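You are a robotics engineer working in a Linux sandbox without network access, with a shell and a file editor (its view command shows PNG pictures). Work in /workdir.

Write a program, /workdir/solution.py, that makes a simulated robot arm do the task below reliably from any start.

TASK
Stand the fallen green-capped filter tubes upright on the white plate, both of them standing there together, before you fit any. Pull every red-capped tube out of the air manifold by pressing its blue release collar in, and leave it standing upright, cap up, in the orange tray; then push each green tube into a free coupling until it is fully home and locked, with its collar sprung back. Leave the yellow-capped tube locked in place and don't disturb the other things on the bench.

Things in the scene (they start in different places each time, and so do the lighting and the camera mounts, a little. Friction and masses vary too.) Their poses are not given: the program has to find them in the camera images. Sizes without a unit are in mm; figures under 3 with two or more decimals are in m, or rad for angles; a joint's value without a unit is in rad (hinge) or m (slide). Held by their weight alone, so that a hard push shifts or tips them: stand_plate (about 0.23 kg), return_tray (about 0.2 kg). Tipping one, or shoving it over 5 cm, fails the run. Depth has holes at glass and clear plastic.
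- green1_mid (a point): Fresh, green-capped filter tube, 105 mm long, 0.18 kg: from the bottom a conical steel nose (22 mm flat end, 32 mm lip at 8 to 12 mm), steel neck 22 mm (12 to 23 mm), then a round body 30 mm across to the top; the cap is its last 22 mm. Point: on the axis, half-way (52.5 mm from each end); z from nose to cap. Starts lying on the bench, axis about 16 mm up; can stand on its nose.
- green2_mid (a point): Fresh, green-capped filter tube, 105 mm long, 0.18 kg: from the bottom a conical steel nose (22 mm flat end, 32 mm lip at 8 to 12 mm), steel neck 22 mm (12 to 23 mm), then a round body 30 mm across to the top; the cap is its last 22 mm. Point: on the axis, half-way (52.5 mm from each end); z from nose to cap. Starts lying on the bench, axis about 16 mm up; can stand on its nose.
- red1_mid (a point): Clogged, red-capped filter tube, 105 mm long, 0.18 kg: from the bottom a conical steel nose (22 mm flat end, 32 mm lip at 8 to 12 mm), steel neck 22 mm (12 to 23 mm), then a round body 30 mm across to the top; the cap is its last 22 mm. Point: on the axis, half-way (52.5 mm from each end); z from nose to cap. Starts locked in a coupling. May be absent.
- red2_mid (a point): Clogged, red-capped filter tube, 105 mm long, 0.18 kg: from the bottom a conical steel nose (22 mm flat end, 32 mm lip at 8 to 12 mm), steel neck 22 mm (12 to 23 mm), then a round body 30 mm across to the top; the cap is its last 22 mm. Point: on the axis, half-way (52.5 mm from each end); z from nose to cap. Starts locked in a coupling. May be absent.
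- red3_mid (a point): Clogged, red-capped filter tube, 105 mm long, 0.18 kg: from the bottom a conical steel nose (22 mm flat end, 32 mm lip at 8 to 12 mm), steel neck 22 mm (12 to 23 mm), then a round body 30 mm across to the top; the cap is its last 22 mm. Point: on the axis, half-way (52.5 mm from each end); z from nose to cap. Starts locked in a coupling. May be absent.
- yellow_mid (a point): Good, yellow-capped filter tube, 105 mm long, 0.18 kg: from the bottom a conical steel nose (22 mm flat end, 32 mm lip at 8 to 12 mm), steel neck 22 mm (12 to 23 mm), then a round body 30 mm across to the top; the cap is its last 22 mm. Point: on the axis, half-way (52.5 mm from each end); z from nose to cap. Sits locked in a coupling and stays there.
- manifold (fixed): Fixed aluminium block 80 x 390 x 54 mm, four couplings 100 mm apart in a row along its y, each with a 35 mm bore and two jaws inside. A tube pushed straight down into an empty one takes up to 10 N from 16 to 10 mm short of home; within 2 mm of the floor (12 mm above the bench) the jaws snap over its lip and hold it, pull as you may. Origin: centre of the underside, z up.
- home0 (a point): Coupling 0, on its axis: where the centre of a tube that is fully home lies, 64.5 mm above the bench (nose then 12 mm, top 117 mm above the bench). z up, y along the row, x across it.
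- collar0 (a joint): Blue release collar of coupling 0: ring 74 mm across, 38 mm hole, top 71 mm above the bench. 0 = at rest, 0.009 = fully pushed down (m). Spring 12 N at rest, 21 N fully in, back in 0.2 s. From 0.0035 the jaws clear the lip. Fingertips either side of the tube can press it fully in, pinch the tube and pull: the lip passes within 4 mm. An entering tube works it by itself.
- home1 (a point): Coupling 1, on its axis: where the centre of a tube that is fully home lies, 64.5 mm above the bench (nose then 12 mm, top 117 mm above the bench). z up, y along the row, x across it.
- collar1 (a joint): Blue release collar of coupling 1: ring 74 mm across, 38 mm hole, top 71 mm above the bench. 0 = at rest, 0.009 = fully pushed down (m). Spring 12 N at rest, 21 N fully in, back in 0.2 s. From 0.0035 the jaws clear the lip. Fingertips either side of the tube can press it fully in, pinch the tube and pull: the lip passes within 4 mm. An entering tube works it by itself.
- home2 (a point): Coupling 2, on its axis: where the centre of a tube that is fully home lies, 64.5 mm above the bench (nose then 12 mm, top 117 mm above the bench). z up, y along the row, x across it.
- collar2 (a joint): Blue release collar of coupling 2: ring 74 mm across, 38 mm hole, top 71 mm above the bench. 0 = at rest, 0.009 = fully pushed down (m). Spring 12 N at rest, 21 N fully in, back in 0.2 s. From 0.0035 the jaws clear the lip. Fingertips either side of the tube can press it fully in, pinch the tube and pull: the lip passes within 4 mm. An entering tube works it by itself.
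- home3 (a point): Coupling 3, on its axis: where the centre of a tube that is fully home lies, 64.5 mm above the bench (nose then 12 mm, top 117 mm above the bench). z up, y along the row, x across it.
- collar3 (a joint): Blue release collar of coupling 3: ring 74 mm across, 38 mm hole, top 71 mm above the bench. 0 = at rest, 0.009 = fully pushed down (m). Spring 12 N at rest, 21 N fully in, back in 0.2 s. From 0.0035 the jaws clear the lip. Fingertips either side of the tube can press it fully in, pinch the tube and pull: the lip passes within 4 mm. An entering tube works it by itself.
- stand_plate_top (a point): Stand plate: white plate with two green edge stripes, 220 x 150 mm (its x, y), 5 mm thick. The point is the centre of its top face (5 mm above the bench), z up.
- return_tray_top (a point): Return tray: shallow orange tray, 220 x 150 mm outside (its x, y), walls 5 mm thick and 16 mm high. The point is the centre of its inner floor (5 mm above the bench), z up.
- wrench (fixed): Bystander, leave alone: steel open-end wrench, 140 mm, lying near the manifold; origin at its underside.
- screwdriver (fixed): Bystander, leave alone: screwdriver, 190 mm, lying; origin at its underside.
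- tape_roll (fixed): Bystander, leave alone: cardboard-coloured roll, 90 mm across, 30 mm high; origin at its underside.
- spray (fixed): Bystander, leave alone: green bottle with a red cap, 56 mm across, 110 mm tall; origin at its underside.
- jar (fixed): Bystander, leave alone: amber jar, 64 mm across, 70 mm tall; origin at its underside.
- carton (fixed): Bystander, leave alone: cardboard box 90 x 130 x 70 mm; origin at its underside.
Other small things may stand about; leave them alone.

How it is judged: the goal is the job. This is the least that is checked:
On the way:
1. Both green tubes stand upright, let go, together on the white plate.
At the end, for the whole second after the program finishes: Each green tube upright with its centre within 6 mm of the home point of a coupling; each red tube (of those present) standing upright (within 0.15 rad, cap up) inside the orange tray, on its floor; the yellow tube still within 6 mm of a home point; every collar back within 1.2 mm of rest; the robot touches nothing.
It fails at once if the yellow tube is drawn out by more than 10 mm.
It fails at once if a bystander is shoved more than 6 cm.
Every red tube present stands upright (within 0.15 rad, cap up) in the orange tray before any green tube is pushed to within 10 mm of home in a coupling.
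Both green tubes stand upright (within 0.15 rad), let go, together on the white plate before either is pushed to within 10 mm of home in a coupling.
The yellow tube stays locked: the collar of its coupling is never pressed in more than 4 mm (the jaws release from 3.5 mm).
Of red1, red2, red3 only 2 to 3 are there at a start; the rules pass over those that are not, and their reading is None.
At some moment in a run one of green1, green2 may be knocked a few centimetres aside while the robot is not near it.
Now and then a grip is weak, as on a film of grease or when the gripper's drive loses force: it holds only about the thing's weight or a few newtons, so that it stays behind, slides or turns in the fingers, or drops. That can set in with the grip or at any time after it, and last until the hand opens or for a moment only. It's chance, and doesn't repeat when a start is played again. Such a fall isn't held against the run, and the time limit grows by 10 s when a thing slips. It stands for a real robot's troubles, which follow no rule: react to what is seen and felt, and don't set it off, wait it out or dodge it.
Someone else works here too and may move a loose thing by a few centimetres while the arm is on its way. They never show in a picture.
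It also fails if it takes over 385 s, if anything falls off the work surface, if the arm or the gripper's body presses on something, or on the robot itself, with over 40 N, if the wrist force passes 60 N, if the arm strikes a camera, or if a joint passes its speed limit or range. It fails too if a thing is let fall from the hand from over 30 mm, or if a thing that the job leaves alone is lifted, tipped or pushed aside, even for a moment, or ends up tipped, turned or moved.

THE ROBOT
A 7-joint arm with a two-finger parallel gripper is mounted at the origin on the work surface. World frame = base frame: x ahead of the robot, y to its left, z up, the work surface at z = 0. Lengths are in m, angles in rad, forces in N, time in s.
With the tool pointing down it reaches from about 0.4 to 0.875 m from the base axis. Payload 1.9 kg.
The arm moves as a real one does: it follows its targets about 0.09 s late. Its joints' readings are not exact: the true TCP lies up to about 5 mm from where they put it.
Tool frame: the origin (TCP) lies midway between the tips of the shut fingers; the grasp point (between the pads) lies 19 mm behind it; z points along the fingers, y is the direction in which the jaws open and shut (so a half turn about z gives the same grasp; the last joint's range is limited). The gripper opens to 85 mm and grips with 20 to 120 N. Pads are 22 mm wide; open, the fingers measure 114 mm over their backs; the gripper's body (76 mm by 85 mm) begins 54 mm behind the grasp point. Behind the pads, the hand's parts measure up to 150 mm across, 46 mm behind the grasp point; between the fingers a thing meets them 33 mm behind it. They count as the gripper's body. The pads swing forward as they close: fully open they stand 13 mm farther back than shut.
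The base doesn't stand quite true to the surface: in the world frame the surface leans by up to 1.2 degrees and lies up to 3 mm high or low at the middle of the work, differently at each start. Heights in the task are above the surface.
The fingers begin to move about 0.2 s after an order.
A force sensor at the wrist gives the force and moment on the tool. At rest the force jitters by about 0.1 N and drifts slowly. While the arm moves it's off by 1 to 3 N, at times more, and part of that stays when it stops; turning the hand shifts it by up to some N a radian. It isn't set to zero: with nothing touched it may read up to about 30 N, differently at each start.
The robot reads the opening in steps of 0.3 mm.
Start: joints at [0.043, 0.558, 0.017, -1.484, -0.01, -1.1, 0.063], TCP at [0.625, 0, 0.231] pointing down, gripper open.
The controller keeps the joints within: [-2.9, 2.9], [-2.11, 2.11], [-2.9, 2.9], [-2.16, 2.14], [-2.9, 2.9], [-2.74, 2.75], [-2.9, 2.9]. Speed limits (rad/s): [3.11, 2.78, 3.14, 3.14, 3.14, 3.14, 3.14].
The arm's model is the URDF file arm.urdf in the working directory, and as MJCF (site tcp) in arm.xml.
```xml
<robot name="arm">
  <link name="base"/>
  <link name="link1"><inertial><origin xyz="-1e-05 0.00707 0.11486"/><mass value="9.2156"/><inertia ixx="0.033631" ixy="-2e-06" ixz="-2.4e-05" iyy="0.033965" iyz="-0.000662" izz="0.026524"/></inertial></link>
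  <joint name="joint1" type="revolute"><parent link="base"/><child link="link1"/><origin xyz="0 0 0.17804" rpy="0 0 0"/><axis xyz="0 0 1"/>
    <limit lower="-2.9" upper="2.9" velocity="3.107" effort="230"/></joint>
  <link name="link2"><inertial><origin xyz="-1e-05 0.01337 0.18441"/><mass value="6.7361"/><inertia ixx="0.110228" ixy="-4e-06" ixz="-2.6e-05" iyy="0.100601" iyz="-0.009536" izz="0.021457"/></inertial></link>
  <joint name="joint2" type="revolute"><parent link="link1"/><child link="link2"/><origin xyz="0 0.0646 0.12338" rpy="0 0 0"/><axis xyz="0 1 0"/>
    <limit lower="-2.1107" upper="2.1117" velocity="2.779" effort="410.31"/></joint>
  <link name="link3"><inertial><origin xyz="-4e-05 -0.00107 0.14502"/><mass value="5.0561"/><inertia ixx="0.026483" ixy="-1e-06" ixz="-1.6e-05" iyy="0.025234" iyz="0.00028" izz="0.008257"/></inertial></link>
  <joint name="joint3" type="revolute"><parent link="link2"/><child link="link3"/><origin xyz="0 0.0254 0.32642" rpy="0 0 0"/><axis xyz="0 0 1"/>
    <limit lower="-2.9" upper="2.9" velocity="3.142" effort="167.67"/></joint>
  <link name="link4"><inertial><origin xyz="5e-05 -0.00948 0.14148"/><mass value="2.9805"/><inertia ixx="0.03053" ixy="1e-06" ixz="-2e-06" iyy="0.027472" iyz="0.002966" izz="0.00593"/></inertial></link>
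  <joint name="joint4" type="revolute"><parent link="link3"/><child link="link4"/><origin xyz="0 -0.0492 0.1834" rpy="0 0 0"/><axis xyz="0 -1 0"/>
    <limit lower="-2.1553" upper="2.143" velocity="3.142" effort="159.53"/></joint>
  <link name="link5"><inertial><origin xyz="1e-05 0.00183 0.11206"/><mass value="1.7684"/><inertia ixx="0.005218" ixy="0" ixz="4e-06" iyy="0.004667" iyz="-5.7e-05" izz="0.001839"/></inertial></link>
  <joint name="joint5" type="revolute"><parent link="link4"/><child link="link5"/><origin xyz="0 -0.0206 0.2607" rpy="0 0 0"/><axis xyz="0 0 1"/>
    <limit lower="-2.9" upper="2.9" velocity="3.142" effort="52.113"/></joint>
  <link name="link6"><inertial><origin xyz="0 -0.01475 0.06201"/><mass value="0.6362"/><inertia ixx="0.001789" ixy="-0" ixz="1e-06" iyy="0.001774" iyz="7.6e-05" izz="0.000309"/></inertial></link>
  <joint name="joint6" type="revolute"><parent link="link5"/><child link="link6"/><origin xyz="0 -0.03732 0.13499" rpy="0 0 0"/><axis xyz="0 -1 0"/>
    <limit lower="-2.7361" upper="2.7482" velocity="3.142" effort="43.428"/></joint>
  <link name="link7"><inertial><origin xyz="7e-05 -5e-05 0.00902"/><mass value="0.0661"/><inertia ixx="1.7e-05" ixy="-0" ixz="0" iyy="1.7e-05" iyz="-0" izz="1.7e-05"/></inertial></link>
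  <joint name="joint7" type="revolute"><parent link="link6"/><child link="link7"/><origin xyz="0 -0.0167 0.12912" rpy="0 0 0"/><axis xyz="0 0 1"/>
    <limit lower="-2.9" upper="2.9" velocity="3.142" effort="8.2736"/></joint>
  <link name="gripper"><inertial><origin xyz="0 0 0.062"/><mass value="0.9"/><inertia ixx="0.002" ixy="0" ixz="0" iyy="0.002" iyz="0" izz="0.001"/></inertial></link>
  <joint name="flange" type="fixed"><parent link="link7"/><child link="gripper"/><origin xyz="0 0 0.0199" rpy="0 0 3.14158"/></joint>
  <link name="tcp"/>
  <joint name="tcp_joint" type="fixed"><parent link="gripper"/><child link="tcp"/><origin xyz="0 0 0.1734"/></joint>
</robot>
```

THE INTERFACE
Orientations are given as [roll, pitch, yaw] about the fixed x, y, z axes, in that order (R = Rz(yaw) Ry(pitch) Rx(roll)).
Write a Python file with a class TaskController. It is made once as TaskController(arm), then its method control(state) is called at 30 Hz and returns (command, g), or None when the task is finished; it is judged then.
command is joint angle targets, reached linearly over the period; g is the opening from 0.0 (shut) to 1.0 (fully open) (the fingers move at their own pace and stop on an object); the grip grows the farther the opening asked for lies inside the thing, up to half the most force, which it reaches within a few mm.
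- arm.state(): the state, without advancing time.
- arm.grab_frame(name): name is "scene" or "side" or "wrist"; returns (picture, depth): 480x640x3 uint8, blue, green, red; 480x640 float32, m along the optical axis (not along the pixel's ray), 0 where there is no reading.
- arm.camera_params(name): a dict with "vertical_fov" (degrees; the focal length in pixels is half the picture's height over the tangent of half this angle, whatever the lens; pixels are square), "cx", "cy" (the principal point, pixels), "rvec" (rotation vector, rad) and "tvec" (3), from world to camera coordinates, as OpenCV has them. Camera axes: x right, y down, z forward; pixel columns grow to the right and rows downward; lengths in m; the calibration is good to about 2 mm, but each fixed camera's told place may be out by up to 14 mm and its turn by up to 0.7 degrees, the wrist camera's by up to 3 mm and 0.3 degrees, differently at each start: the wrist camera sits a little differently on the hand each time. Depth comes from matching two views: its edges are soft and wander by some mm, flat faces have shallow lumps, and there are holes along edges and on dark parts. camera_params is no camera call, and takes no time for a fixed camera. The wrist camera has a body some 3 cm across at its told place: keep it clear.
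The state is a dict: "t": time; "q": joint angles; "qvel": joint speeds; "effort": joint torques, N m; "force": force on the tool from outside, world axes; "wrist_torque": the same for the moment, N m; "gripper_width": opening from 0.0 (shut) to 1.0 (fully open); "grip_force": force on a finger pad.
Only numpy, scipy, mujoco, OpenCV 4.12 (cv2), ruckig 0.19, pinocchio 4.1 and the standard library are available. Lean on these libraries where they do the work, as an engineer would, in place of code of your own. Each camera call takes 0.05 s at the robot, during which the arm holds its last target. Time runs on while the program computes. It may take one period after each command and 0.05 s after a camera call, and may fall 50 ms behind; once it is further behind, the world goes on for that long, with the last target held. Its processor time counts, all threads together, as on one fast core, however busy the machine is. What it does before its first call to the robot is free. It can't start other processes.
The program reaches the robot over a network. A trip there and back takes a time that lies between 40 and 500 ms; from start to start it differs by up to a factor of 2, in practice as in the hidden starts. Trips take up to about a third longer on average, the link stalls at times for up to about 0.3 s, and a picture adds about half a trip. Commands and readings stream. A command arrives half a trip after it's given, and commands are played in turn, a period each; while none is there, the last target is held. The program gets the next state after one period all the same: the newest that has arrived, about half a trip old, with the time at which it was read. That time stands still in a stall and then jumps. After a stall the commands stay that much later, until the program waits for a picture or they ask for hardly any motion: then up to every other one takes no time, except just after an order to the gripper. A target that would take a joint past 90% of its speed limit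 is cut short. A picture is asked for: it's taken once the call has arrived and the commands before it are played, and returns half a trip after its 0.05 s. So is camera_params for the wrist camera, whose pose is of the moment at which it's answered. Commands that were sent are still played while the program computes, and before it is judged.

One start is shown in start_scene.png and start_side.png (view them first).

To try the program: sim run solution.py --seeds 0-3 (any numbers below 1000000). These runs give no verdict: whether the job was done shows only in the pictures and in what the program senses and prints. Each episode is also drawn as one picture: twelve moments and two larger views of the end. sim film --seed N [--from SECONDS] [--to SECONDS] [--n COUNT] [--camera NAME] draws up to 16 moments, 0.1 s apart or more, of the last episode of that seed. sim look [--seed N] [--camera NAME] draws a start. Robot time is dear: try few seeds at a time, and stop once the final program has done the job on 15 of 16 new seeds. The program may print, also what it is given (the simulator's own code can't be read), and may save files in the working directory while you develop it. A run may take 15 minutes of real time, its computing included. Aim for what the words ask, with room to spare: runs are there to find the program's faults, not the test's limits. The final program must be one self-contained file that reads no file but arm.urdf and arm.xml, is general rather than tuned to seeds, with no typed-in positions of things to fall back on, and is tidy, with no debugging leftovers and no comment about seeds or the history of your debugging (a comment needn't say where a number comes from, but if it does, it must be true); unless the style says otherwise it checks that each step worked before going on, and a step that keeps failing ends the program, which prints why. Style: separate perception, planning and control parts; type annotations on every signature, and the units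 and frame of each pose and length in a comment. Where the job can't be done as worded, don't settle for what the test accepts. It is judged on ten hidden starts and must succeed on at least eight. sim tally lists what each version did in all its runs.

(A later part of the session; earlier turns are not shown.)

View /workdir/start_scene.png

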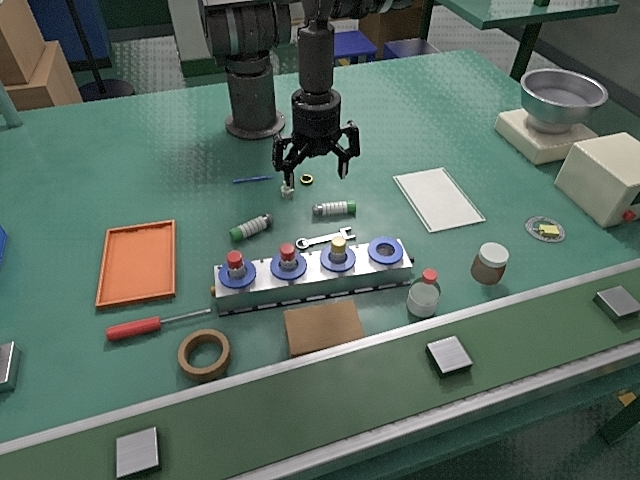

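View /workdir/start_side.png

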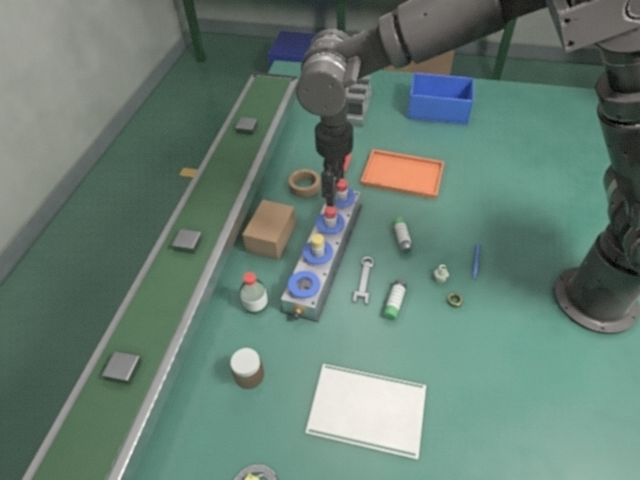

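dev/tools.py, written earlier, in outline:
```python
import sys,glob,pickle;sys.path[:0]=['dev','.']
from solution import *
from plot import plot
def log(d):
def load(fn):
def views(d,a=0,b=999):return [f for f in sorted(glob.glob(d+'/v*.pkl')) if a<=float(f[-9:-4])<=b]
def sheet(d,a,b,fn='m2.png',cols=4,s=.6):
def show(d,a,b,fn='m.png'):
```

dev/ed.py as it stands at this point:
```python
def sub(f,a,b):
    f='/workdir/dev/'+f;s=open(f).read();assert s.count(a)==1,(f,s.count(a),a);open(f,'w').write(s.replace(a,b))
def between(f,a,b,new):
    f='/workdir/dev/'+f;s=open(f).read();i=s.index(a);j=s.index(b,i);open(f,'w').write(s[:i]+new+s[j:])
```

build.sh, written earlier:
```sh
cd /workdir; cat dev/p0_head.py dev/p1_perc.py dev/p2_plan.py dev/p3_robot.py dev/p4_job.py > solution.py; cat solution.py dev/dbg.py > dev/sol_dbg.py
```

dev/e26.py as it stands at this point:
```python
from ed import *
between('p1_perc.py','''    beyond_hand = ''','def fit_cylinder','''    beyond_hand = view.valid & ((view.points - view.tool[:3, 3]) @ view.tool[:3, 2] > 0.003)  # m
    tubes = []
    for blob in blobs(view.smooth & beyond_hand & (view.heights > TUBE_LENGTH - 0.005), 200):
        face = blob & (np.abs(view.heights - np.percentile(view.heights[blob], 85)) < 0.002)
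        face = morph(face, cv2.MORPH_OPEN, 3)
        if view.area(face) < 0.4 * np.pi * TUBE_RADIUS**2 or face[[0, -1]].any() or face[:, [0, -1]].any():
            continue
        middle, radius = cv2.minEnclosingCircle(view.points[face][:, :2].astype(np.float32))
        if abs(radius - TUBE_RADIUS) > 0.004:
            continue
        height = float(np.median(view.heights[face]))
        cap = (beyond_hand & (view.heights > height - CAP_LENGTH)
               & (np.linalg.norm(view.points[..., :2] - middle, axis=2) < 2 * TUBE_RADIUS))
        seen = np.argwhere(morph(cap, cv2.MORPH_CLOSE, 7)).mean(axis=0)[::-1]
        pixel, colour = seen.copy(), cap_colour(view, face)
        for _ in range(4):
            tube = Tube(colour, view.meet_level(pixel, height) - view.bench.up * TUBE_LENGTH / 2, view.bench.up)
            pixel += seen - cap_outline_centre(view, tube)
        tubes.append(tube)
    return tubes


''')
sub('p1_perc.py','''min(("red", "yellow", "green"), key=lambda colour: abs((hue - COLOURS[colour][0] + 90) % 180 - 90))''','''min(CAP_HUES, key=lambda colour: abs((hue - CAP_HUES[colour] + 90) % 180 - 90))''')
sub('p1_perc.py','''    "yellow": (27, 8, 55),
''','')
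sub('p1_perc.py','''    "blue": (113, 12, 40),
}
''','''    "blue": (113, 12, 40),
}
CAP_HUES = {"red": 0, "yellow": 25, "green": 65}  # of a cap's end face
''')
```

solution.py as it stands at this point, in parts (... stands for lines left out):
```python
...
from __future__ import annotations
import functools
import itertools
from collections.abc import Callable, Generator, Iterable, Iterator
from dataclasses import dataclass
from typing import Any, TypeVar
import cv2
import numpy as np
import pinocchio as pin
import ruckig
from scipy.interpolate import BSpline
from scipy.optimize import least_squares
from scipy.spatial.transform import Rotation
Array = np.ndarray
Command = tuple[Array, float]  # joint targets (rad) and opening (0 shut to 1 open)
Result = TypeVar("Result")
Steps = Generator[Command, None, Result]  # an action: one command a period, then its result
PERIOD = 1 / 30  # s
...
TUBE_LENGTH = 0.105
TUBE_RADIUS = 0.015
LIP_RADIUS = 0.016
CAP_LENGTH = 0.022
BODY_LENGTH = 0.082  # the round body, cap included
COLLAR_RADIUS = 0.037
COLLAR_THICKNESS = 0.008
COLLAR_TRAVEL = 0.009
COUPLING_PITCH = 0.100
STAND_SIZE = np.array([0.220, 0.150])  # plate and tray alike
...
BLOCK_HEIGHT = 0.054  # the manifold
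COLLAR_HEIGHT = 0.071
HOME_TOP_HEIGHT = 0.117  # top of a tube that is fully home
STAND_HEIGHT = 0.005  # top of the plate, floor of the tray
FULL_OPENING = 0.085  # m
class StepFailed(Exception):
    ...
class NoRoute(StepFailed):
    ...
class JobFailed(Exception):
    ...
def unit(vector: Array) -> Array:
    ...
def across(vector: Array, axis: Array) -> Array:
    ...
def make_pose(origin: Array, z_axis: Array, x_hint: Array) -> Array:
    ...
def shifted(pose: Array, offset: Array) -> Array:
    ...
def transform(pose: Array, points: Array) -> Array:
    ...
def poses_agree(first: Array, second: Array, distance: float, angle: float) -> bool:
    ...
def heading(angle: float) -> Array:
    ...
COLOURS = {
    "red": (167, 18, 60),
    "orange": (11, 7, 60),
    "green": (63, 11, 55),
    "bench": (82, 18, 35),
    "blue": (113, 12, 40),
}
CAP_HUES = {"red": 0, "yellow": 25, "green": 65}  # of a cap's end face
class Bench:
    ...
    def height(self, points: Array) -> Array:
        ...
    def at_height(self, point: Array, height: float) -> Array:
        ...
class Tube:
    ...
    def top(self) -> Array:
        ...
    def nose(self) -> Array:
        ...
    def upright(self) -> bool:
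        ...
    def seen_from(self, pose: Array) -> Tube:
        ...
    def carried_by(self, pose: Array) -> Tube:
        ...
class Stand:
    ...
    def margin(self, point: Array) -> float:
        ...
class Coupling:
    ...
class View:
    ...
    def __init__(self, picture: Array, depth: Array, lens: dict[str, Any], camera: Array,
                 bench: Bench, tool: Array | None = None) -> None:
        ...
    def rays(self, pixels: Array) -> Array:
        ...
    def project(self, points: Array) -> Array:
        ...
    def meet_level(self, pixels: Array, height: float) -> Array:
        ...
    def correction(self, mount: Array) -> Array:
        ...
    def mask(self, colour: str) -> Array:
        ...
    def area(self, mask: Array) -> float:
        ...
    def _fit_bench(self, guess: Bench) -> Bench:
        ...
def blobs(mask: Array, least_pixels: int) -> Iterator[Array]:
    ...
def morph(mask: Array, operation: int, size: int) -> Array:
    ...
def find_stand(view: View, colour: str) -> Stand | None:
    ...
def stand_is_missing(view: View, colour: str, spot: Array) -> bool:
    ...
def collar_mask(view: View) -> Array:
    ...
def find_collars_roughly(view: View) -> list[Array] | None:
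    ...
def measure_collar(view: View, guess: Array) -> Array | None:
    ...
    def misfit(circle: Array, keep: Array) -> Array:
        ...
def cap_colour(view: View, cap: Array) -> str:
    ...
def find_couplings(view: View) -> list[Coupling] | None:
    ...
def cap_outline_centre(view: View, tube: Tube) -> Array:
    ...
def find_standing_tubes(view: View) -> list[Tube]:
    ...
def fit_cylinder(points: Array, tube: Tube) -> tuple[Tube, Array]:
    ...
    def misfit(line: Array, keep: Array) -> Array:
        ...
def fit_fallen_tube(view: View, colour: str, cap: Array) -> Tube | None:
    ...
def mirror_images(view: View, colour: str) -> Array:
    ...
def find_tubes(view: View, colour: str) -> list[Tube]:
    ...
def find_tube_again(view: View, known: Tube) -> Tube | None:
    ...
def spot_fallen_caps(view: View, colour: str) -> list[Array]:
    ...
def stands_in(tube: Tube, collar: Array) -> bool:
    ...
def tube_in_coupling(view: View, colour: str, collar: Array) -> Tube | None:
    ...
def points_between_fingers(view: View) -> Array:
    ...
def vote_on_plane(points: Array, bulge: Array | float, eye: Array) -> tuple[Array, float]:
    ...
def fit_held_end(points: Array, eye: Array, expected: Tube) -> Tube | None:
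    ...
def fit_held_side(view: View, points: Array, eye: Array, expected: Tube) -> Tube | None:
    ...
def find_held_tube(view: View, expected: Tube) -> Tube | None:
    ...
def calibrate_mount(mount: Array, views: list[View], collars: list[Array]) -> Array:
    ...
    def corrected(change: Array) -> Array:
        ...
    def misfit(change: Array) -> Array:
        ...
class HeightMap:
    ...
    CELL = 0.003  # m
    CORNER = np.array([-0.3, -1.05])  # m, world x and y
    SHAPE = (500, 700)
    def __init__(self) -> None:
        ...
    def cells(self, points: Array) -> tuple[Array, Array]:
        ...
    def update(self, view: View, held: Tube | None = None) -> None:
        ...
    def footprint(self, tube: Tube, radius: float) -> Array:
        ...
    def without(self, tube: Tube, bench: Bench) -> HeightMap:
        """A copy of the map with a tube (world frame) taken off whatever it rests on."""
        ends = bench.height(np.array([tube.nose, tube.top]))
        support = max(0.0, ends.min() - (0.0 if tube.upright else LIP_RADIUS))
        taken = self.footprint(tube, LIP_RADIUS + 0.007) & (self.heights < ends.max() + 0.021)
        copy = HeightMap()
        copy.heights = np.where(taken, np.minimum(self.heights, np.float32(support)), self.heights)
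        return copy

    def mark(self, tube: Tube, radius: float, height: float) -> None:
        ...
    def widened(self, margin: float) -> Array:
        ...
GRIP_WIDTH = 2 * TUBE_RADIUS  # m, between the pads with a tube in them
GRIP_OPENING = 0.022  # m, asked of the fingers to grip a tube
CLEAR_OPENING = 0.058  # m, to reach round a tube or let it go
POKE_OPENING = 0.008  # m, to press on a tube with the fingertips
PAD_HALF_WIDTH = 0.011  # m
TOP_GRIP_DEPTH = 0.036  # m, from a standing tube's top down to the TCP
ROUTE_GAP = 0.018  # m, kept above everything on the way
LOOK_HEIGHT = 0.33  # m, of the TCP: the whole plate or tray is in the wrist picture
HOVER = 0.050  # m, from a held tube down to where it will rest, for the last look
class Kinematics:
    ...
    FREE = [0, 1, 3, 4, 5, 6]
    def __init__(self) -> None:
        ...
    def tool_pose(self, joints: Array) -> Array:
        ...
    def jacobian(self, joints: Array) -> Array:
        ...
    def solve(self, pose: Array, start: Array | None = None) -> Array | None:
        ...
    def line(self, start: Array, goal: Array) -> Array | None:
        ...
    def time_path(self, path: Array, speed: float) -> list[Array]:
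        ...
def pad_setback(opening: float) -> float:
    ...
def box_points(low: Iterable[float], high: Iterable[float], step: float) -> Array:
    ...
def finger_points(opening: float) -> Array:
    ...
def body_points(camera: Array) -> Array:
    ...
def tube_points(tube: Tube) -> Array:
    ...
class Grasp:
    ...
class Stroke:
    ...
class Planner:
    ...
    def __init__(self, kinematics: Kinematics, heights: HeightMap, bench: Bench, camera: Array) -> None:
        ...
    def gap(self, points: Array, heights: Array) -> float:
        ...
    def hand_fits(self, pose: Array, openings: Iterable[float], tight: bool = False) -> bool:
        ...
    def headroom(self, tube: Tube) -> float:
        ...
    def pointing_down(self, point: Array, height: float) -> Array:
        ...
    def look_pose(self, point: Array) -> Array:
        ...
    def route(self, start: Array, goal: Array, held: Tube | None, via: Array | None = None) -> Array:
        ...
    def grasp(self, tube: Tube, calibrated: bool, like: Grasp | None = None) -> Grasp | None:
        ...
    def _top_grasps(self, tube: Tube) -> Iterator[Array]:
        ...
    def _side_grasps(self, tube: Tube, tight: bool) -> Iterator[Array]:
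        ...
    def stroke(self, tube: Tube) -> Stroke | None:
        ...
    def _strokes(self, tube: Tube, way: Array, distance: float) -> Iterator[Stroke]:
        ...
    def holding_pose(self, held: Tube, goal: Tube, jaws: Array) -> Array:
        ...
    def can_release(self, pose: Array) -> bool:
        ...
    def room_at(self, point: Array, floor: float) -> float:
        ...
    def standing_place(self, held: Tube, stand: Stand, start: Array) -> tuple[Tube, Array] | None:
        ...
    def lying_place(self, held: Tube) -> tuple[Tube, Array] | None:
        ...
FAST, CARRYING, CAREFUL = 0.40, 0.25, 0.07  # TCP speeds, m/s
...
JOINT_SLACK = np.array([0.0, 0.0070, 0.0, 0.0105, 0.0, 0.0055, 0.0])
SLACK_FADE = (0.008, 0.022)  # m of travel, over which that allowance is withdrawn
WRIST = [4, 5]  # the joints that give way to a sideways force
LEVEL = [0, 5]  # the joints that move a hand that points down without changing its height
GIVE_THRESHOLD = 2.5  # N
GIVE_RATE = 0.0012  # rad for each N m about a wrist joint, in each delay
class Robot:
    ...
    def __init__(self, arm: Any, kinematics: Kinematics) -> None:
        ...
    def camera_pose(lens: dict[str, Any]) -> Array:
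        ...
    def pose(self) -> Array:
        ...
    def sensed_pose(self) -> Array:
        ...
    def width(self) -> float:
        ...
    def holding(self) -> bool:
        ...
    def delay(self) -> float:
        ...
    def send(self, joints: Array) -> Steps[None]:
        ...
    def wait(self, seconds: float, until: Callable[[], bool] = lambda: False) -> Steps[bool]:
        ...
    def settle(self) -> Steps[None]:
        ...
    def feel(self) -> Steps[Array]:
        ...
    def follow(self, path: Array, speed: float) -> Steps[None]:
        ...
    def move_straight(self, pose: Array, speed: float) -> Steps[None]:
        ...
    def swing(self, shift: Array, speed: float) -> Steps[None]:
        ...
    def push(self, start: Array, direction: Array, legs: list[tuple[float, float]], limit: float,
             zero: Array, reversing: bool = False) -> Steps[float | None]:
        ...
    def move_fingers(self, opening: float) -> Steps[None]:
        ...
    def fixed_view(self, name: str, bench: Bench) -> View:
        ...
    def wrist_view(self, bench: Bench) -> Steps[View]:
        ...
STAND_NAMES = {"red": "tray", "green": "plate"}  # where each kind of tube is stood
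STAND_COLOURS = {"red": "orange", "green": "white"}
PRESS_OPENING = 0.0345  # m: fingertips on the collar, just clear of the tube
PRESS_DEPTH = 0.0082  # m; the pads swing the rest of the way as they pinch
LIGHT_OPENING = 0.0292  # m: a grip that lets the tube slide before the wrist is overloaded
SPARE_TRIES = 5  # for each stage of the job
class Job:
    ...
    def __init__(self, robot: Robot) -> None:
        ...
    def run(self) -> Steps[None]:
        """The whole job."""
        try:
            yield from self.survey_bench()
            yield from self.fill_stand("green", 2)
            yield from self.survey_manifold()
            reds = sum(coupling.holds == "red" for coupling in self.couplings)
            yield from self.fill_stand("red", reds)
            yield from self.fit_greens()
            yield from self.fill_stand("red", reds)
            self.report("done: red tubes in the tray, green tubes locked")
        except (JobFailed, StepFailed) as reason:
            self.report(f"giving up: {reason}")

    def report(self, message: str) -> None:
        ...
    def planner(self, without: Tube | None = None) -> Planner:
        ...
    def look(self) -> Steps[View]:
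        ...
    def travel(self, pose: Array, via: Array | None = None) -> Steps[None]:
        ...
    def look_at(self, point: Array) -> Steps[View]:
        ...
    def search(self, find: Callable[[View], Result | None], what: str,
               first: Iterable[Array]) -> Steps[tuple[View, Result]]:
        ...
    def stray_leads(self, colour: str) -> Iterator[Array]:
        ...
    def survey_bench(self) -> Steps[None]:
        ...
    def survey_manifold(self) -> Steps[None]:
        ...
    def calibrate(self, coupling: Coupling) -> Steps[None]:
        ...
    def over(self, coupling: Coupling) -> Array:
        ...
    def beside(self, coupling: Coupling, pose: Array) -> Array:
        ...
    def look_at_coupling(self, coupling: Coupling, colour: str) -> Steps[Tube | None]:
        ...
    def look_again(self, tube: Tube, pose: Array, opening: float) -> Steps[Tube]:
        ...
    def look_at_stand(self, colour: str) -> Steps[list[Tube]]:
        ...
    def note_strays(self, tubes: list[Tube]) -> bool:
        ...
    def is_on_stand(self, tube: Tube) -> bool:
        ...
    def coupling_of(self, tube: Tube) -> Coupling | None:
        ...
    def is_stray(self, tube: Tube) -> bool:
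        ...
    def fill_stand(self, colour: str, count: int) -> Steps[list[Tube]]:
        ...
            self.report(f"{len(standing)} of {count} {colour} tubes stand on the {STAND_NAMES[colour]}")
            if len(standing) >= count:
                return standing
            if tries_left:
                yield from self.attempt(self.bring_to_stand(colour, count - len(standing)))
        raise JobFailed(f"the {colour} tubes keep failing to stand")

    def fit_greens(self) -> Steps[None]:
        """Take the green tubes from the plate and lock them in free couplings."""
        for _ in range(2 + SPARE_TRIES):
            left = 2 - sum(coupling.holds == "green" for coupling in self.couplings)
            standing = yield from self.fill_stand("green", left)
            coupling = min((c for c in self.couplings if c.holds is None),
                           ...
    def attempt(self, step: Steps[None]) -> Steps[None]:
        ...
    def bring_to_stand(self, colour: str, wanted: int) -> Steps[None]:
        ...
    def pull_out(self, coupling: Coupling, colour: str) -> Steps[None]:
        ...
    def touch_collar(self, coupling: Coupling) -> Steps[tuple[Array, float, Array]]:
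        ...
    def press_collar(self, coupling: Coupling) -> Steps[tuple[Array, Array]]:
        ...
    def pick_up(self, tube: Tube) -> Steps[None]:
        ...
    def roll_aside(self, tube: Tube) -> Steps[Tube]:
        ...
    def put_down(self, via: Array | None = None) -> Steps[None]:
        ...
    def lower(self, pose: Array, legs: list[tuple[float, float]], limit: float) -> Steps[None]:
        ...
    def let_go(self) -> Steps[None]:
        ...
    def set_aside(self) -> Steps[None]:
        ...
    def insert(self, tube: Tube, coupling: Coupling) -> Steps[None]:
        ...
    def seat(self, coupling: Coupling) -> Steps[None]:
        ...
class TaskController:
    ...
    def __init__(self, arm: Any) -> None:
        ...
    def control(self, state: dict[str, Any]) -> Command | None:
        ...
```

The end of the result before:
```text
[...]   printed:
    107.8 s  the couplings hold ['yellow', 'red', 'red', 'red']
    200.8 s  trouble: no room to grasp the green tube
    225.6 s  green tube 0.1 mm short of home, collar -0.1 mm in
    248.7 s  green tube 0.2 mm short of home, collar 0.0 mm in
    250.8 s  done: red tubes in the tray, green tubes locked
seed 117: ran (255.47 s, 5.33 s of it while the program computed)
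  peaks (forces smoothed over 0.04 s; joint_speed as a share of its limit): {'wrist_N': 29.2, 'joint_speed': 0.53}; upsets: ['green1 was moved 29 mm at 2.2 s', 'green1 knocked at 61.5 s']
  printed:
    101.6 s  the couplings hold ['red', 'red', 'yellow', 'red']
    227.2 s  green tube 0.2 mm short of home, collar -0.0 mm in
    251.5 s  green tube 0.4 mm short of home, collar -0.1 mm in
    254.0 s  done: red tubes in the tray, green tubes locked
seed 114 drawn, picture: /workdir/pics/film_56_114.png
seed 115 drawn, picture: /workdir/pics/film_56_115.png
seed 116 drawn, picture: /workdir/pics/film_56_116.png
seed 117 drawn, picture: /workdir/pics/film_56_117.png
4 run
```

```bash
cd /workdir && sed -n '/^seed 116: ran/,/done/p' data/final_114.txt; cat > dev/ends.py <<'E'
import cv2,sys,numpy as np
R=[]
for f in sys.argv[1:]:
    im=cv2.imread(f);a=np.vstack([im[0:225,0:300],im[450:675,900:1200]]);r=np.hstack([a,im[675:1125]])
    cv2.putText(r,f[-7:-4],(310,50),0,1,(0,255,255),2);R.append(r)
cv2.imwrite('m.png',np.vstack(R))
E
python3 dev/ends.py pics/film_56_11[4-7].png
```

View /workdir/m.png

View /workdir/pics/film_56_116.png

```text
seed 116: ran (252.28 s, 5.92 s of it while the program computed)
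  peaks (forces smoothed over 0.04 s; joint_speed as a share of its limit): {'wrist_N': 27.75, 'joint_speed': 0.53}; upsets: ['green2 knocked at 44.2 s']
  printed:
      3.6 s  0 of 2 green tubes stand on the plate
     24.4 s  1 of 2 green tubes stand on the plate
     41.5 s  1 of 2 green tubes stand on the plate
     61.3 s  1 of 2 green tubes stand on the plate
     86.2 s  1 of 2 green tubes stand on the plate
    105.6 s  2 of 2 green tubes stand on the plate
    107.8 s  the couplings hold ['yellow', 'red', 'red', 'red']
    122.4 s  0 of 3 red tubes stand on the tray
    148.1 s  1 of 3 red tubes stand on the tray
    173.3 s  2 of 3 red tubes stand on the tray
    197.7 s  3 of 3 red tubes stand on the tray
    200.8 s  2 of 2 green tubes stand on the plate
    200.8 s  trouble: no room to grasp the green tube
    205.2 s  2 of 2 green tubes stand on the plate
    225.6 s  green tube 0.1 mm short of home, collar -0.1 mm in
    227.8 s  1 of 1 green tubes stand on the plate
    248.7 s  green tube 0.2 mm short of home, collar 0.0 mm in
    250.8 s  3 of 3 red tubes stand on the tray
    250.8 s  done: red tubes in the tray, green tubes locked
```

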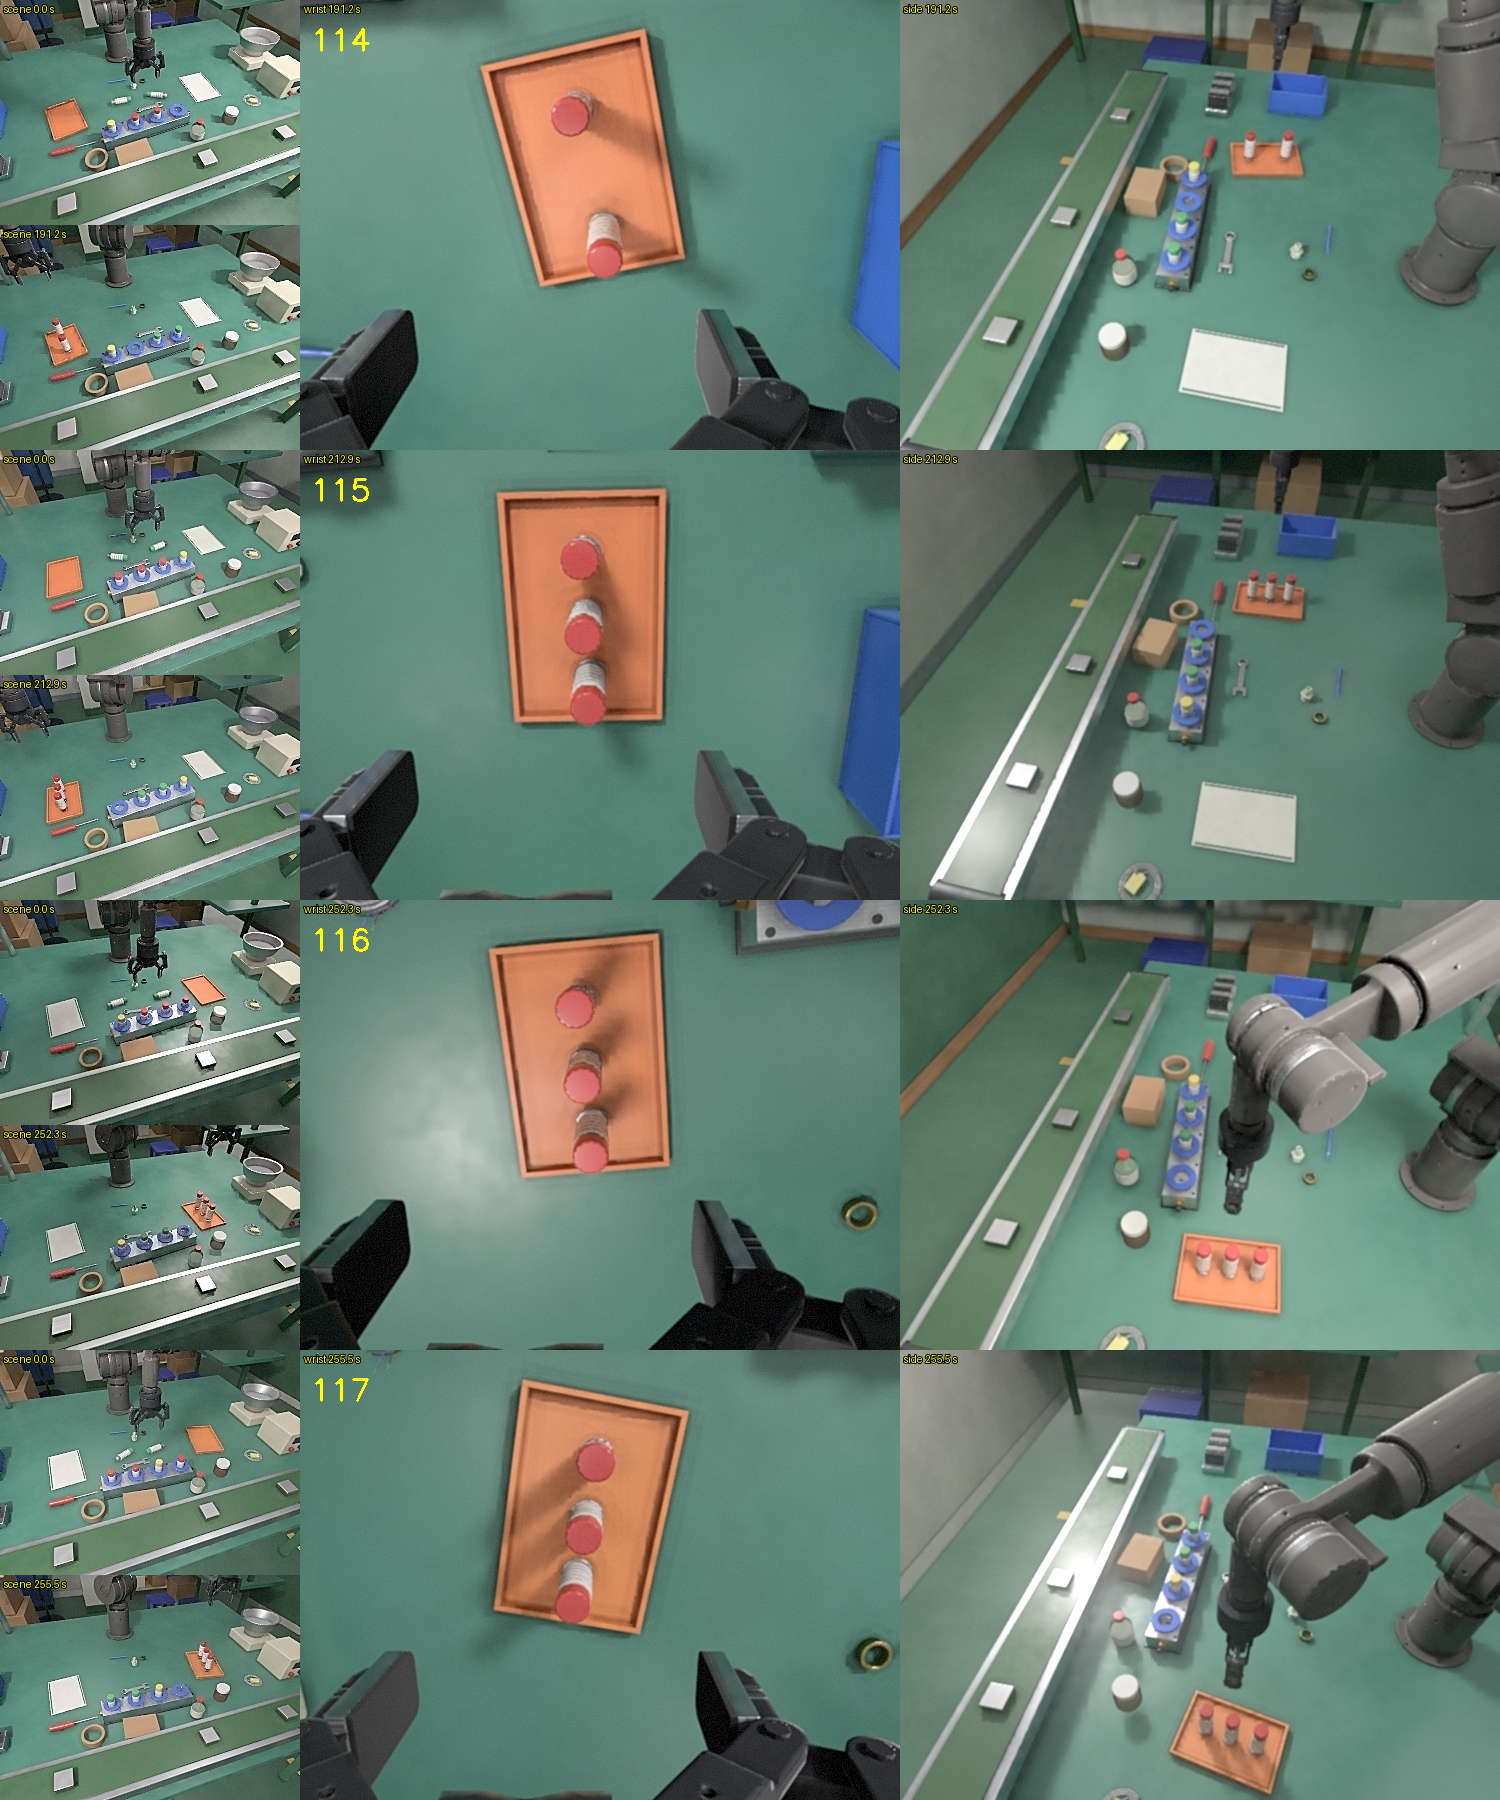

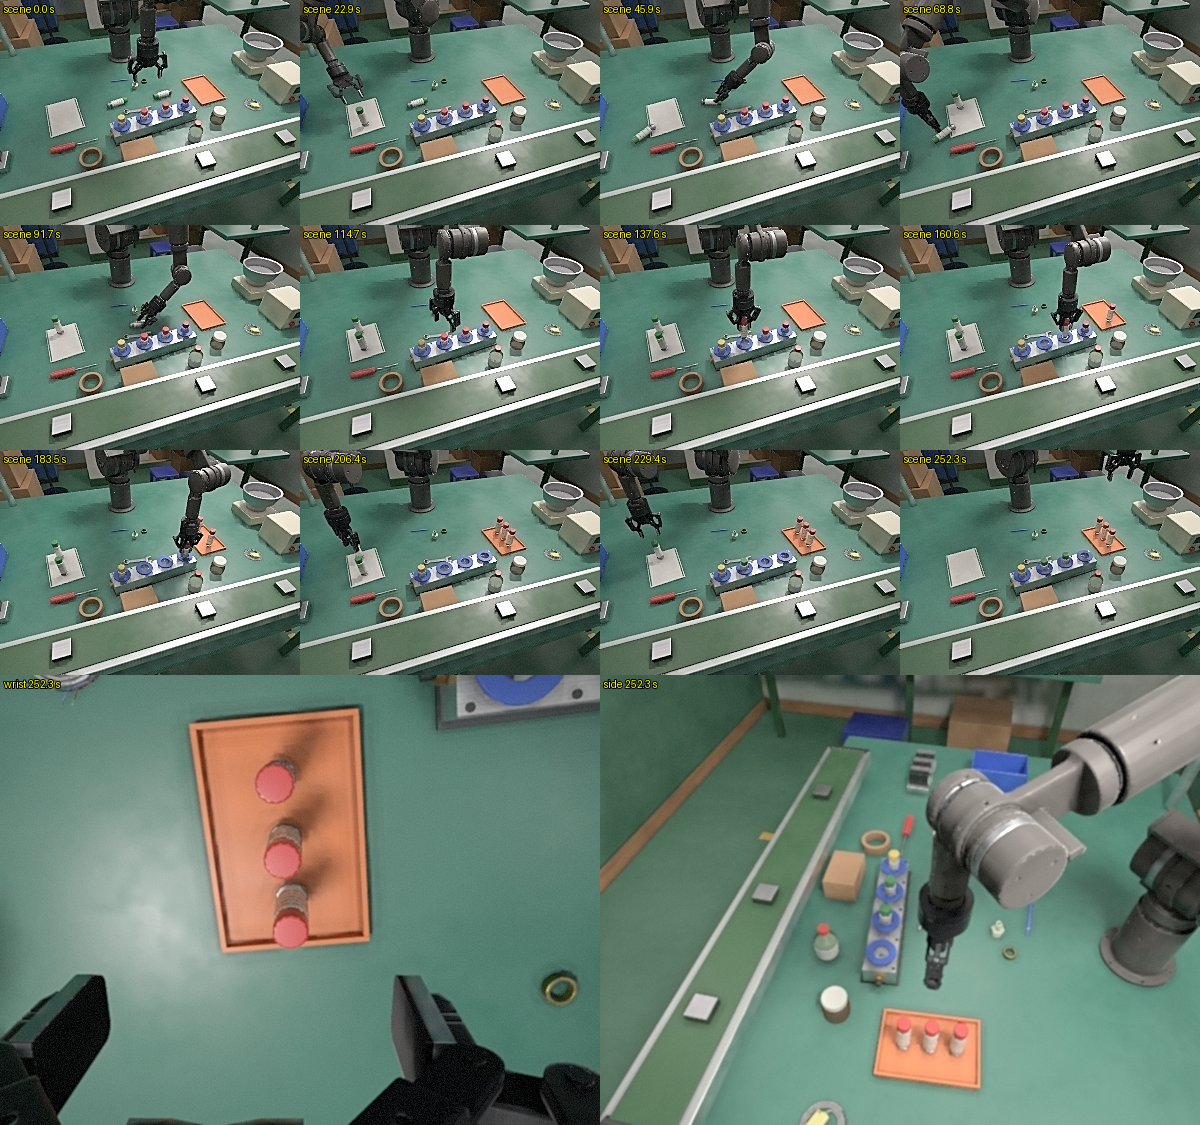

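```bash
cd /workdir && cat > dev/x6.py <<'E'
from tools import *
from multiprocessing import Pool
K=Kinematics()
def job(d):
    m=HeightMap();out=[]
    for f in views(d):
        v=load(f);h=v.r['held'] and Tube(**v.r['held']);m.update(v,h)
        if h or 'fit_greens' not in v.r['tag'] or 'seat' in v.r['tag']:continue
        for t in find_tubes(v,'green'):
            if not t.upright or v.bench.height(t.top)>.114:continue
            ij=np.argwhere(m.heights>.06);r=np.linalg.norm((ij+.5)*.003+m.CORNER-t.top[:2],axis=1);w=m.without(t,v.bench)
            ij=np.argwhere(w.heights>.06);o=(ij+.5)*.003+m.CORNER-t.top[:2];o=o[np.linalg.norm(o,axis=1)<.04]
            g=Planner(K,w,v.bench,np.array([.075,.013,-.143])).grasp(t,True)
            out.append((f[5:],round(r[r<.04].max()*1e3),len(o),o[:2]*1e3,g and (g.opening,g.pose[0,0].round(1))))
    return out
R=sum(Pool(4).map(job,sorted(glob.glob('data/r22*'))),[]);print(len(R),np.percentile([r[1] for r in R],[0,50,90,100]))
for r in R:
    if r[2]:print(*[str(x).replace('\n','') for x in r])
E
python3 dev/x6.py
```

```text
61 [14. 17. 20. 22.]
```

```bash
cd /workdir && python3 - <<'E'
import sys;sys.path.insert(0,'dev')
from ed import *
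sub('p1_perc.py','''        taken = self.footprint(tube, LIP_RADIUS + 0.007) & (''','''        margin = 0.014 if tube.upright else 0.007  # m; a standing tube hides old entries behind it
        taken = self.footprint(tube, LIP_RADIUS + margin) & (''')
E
sh dev/build.sh; awk 'length>120' solution.py; md5sum solution.py; sim run solution.py --seeds 118-121 2>&1 | tee data/final_118.txt | grep -v "tubes stand on\|couplings hold"; python3 dev/ends.py $(grep -o '/workdir/pics/[^ ]*png' data/final_118.txt)
```

View /workdir/m.png

```text
d93de7c0f10a4c71817e6183641aa70b  solution.py
seed 118: ran (222.16 s, 4.47 s of it while the program computed)
  peaks (forces smoothed over 0.04 s; joint_speed as a share of its limit): {'wrist_N': 27.45, 'joint_speed': 0.53}; upsets: ['green1 was moved 15 mm at 6.1 s', 'green1 knocked at 22.0 s']
  printed:
    194.0 s  green tube -0.4 mm short of home, collar 0.2 mm in
    218.4 s  green tube -0.3 mm short of home, collar 0.2 mm in
    220.6 s  done: red tubes in the tray, green tubes locked
seed 119: ran (200.84 s, 5.32 s of it while the program computed)
  peaks (forces smoothed over 0.04 s; joint_speed as a share of its limit): {'wrist_N': 26.47, 'joint_speed': 0.53}; upsets: ['green1 was moved 27 mm at 4.9 s', 'green2 knocked at 36.5 s']
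  printed:
      8.6 s  trouble: the green tube is no longer where it was
     57.4 s  rolled the green tube 16 mm aside
    175.9 s  green tube 0.0 mm short of home, collar 0.0 mm in
    197.0 s  green tube -0.2 mm short of home, collar 0.2 mm in
    199.4 s  done: red tubes in the tray, green tubes locked
seed 120: ran (164.96 s, 3.79 s of it while the program computed)
  peaks (forces smoothed over 0.04 s; joint_speed as a share of its limit): {'wrist_N': 26.53, 'joint_speed': 0.53}
  printed:
    137.5 s  green tube -0.1 mm short of home, collar 0.1 mm in
    161.4 s  green tube -0.0 mm short of home, collar 0.1 mm in
    163.5 s  done: red tubes in the tray, green tubes locked
seed 121: ran (197.39 s, 4.89 s of it while the program computed)
  peaks (forces smoothed over 0.04 s; joint_speed as a share of its limit): {'wrist_N': 24.99, 'joint_speed': 0.53}; upsets: ['green1 was moved 15 mm at 7.3 s', 'green1 knocked at 54.8 s']
  printed:
    172.1 s  green tube -0.2 mm short of home, collar 0.2 mm in
    193.6 s  green tube -0.1 mm short of home, collar 0.1 mm in
    195.9 s  done: red tubes in the tray, green tubes locked
seed 118 drawn, picture: /workdir/pics/film_60_118.png
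seed 119 drawn, picture: /workdir/pics/film_60_119.png
seed 120 drawn, picture: /workdir/pics/film_60_120.png
seed 121 drawn, picture: /workdir/pics/film_60_121.png
4 run
```

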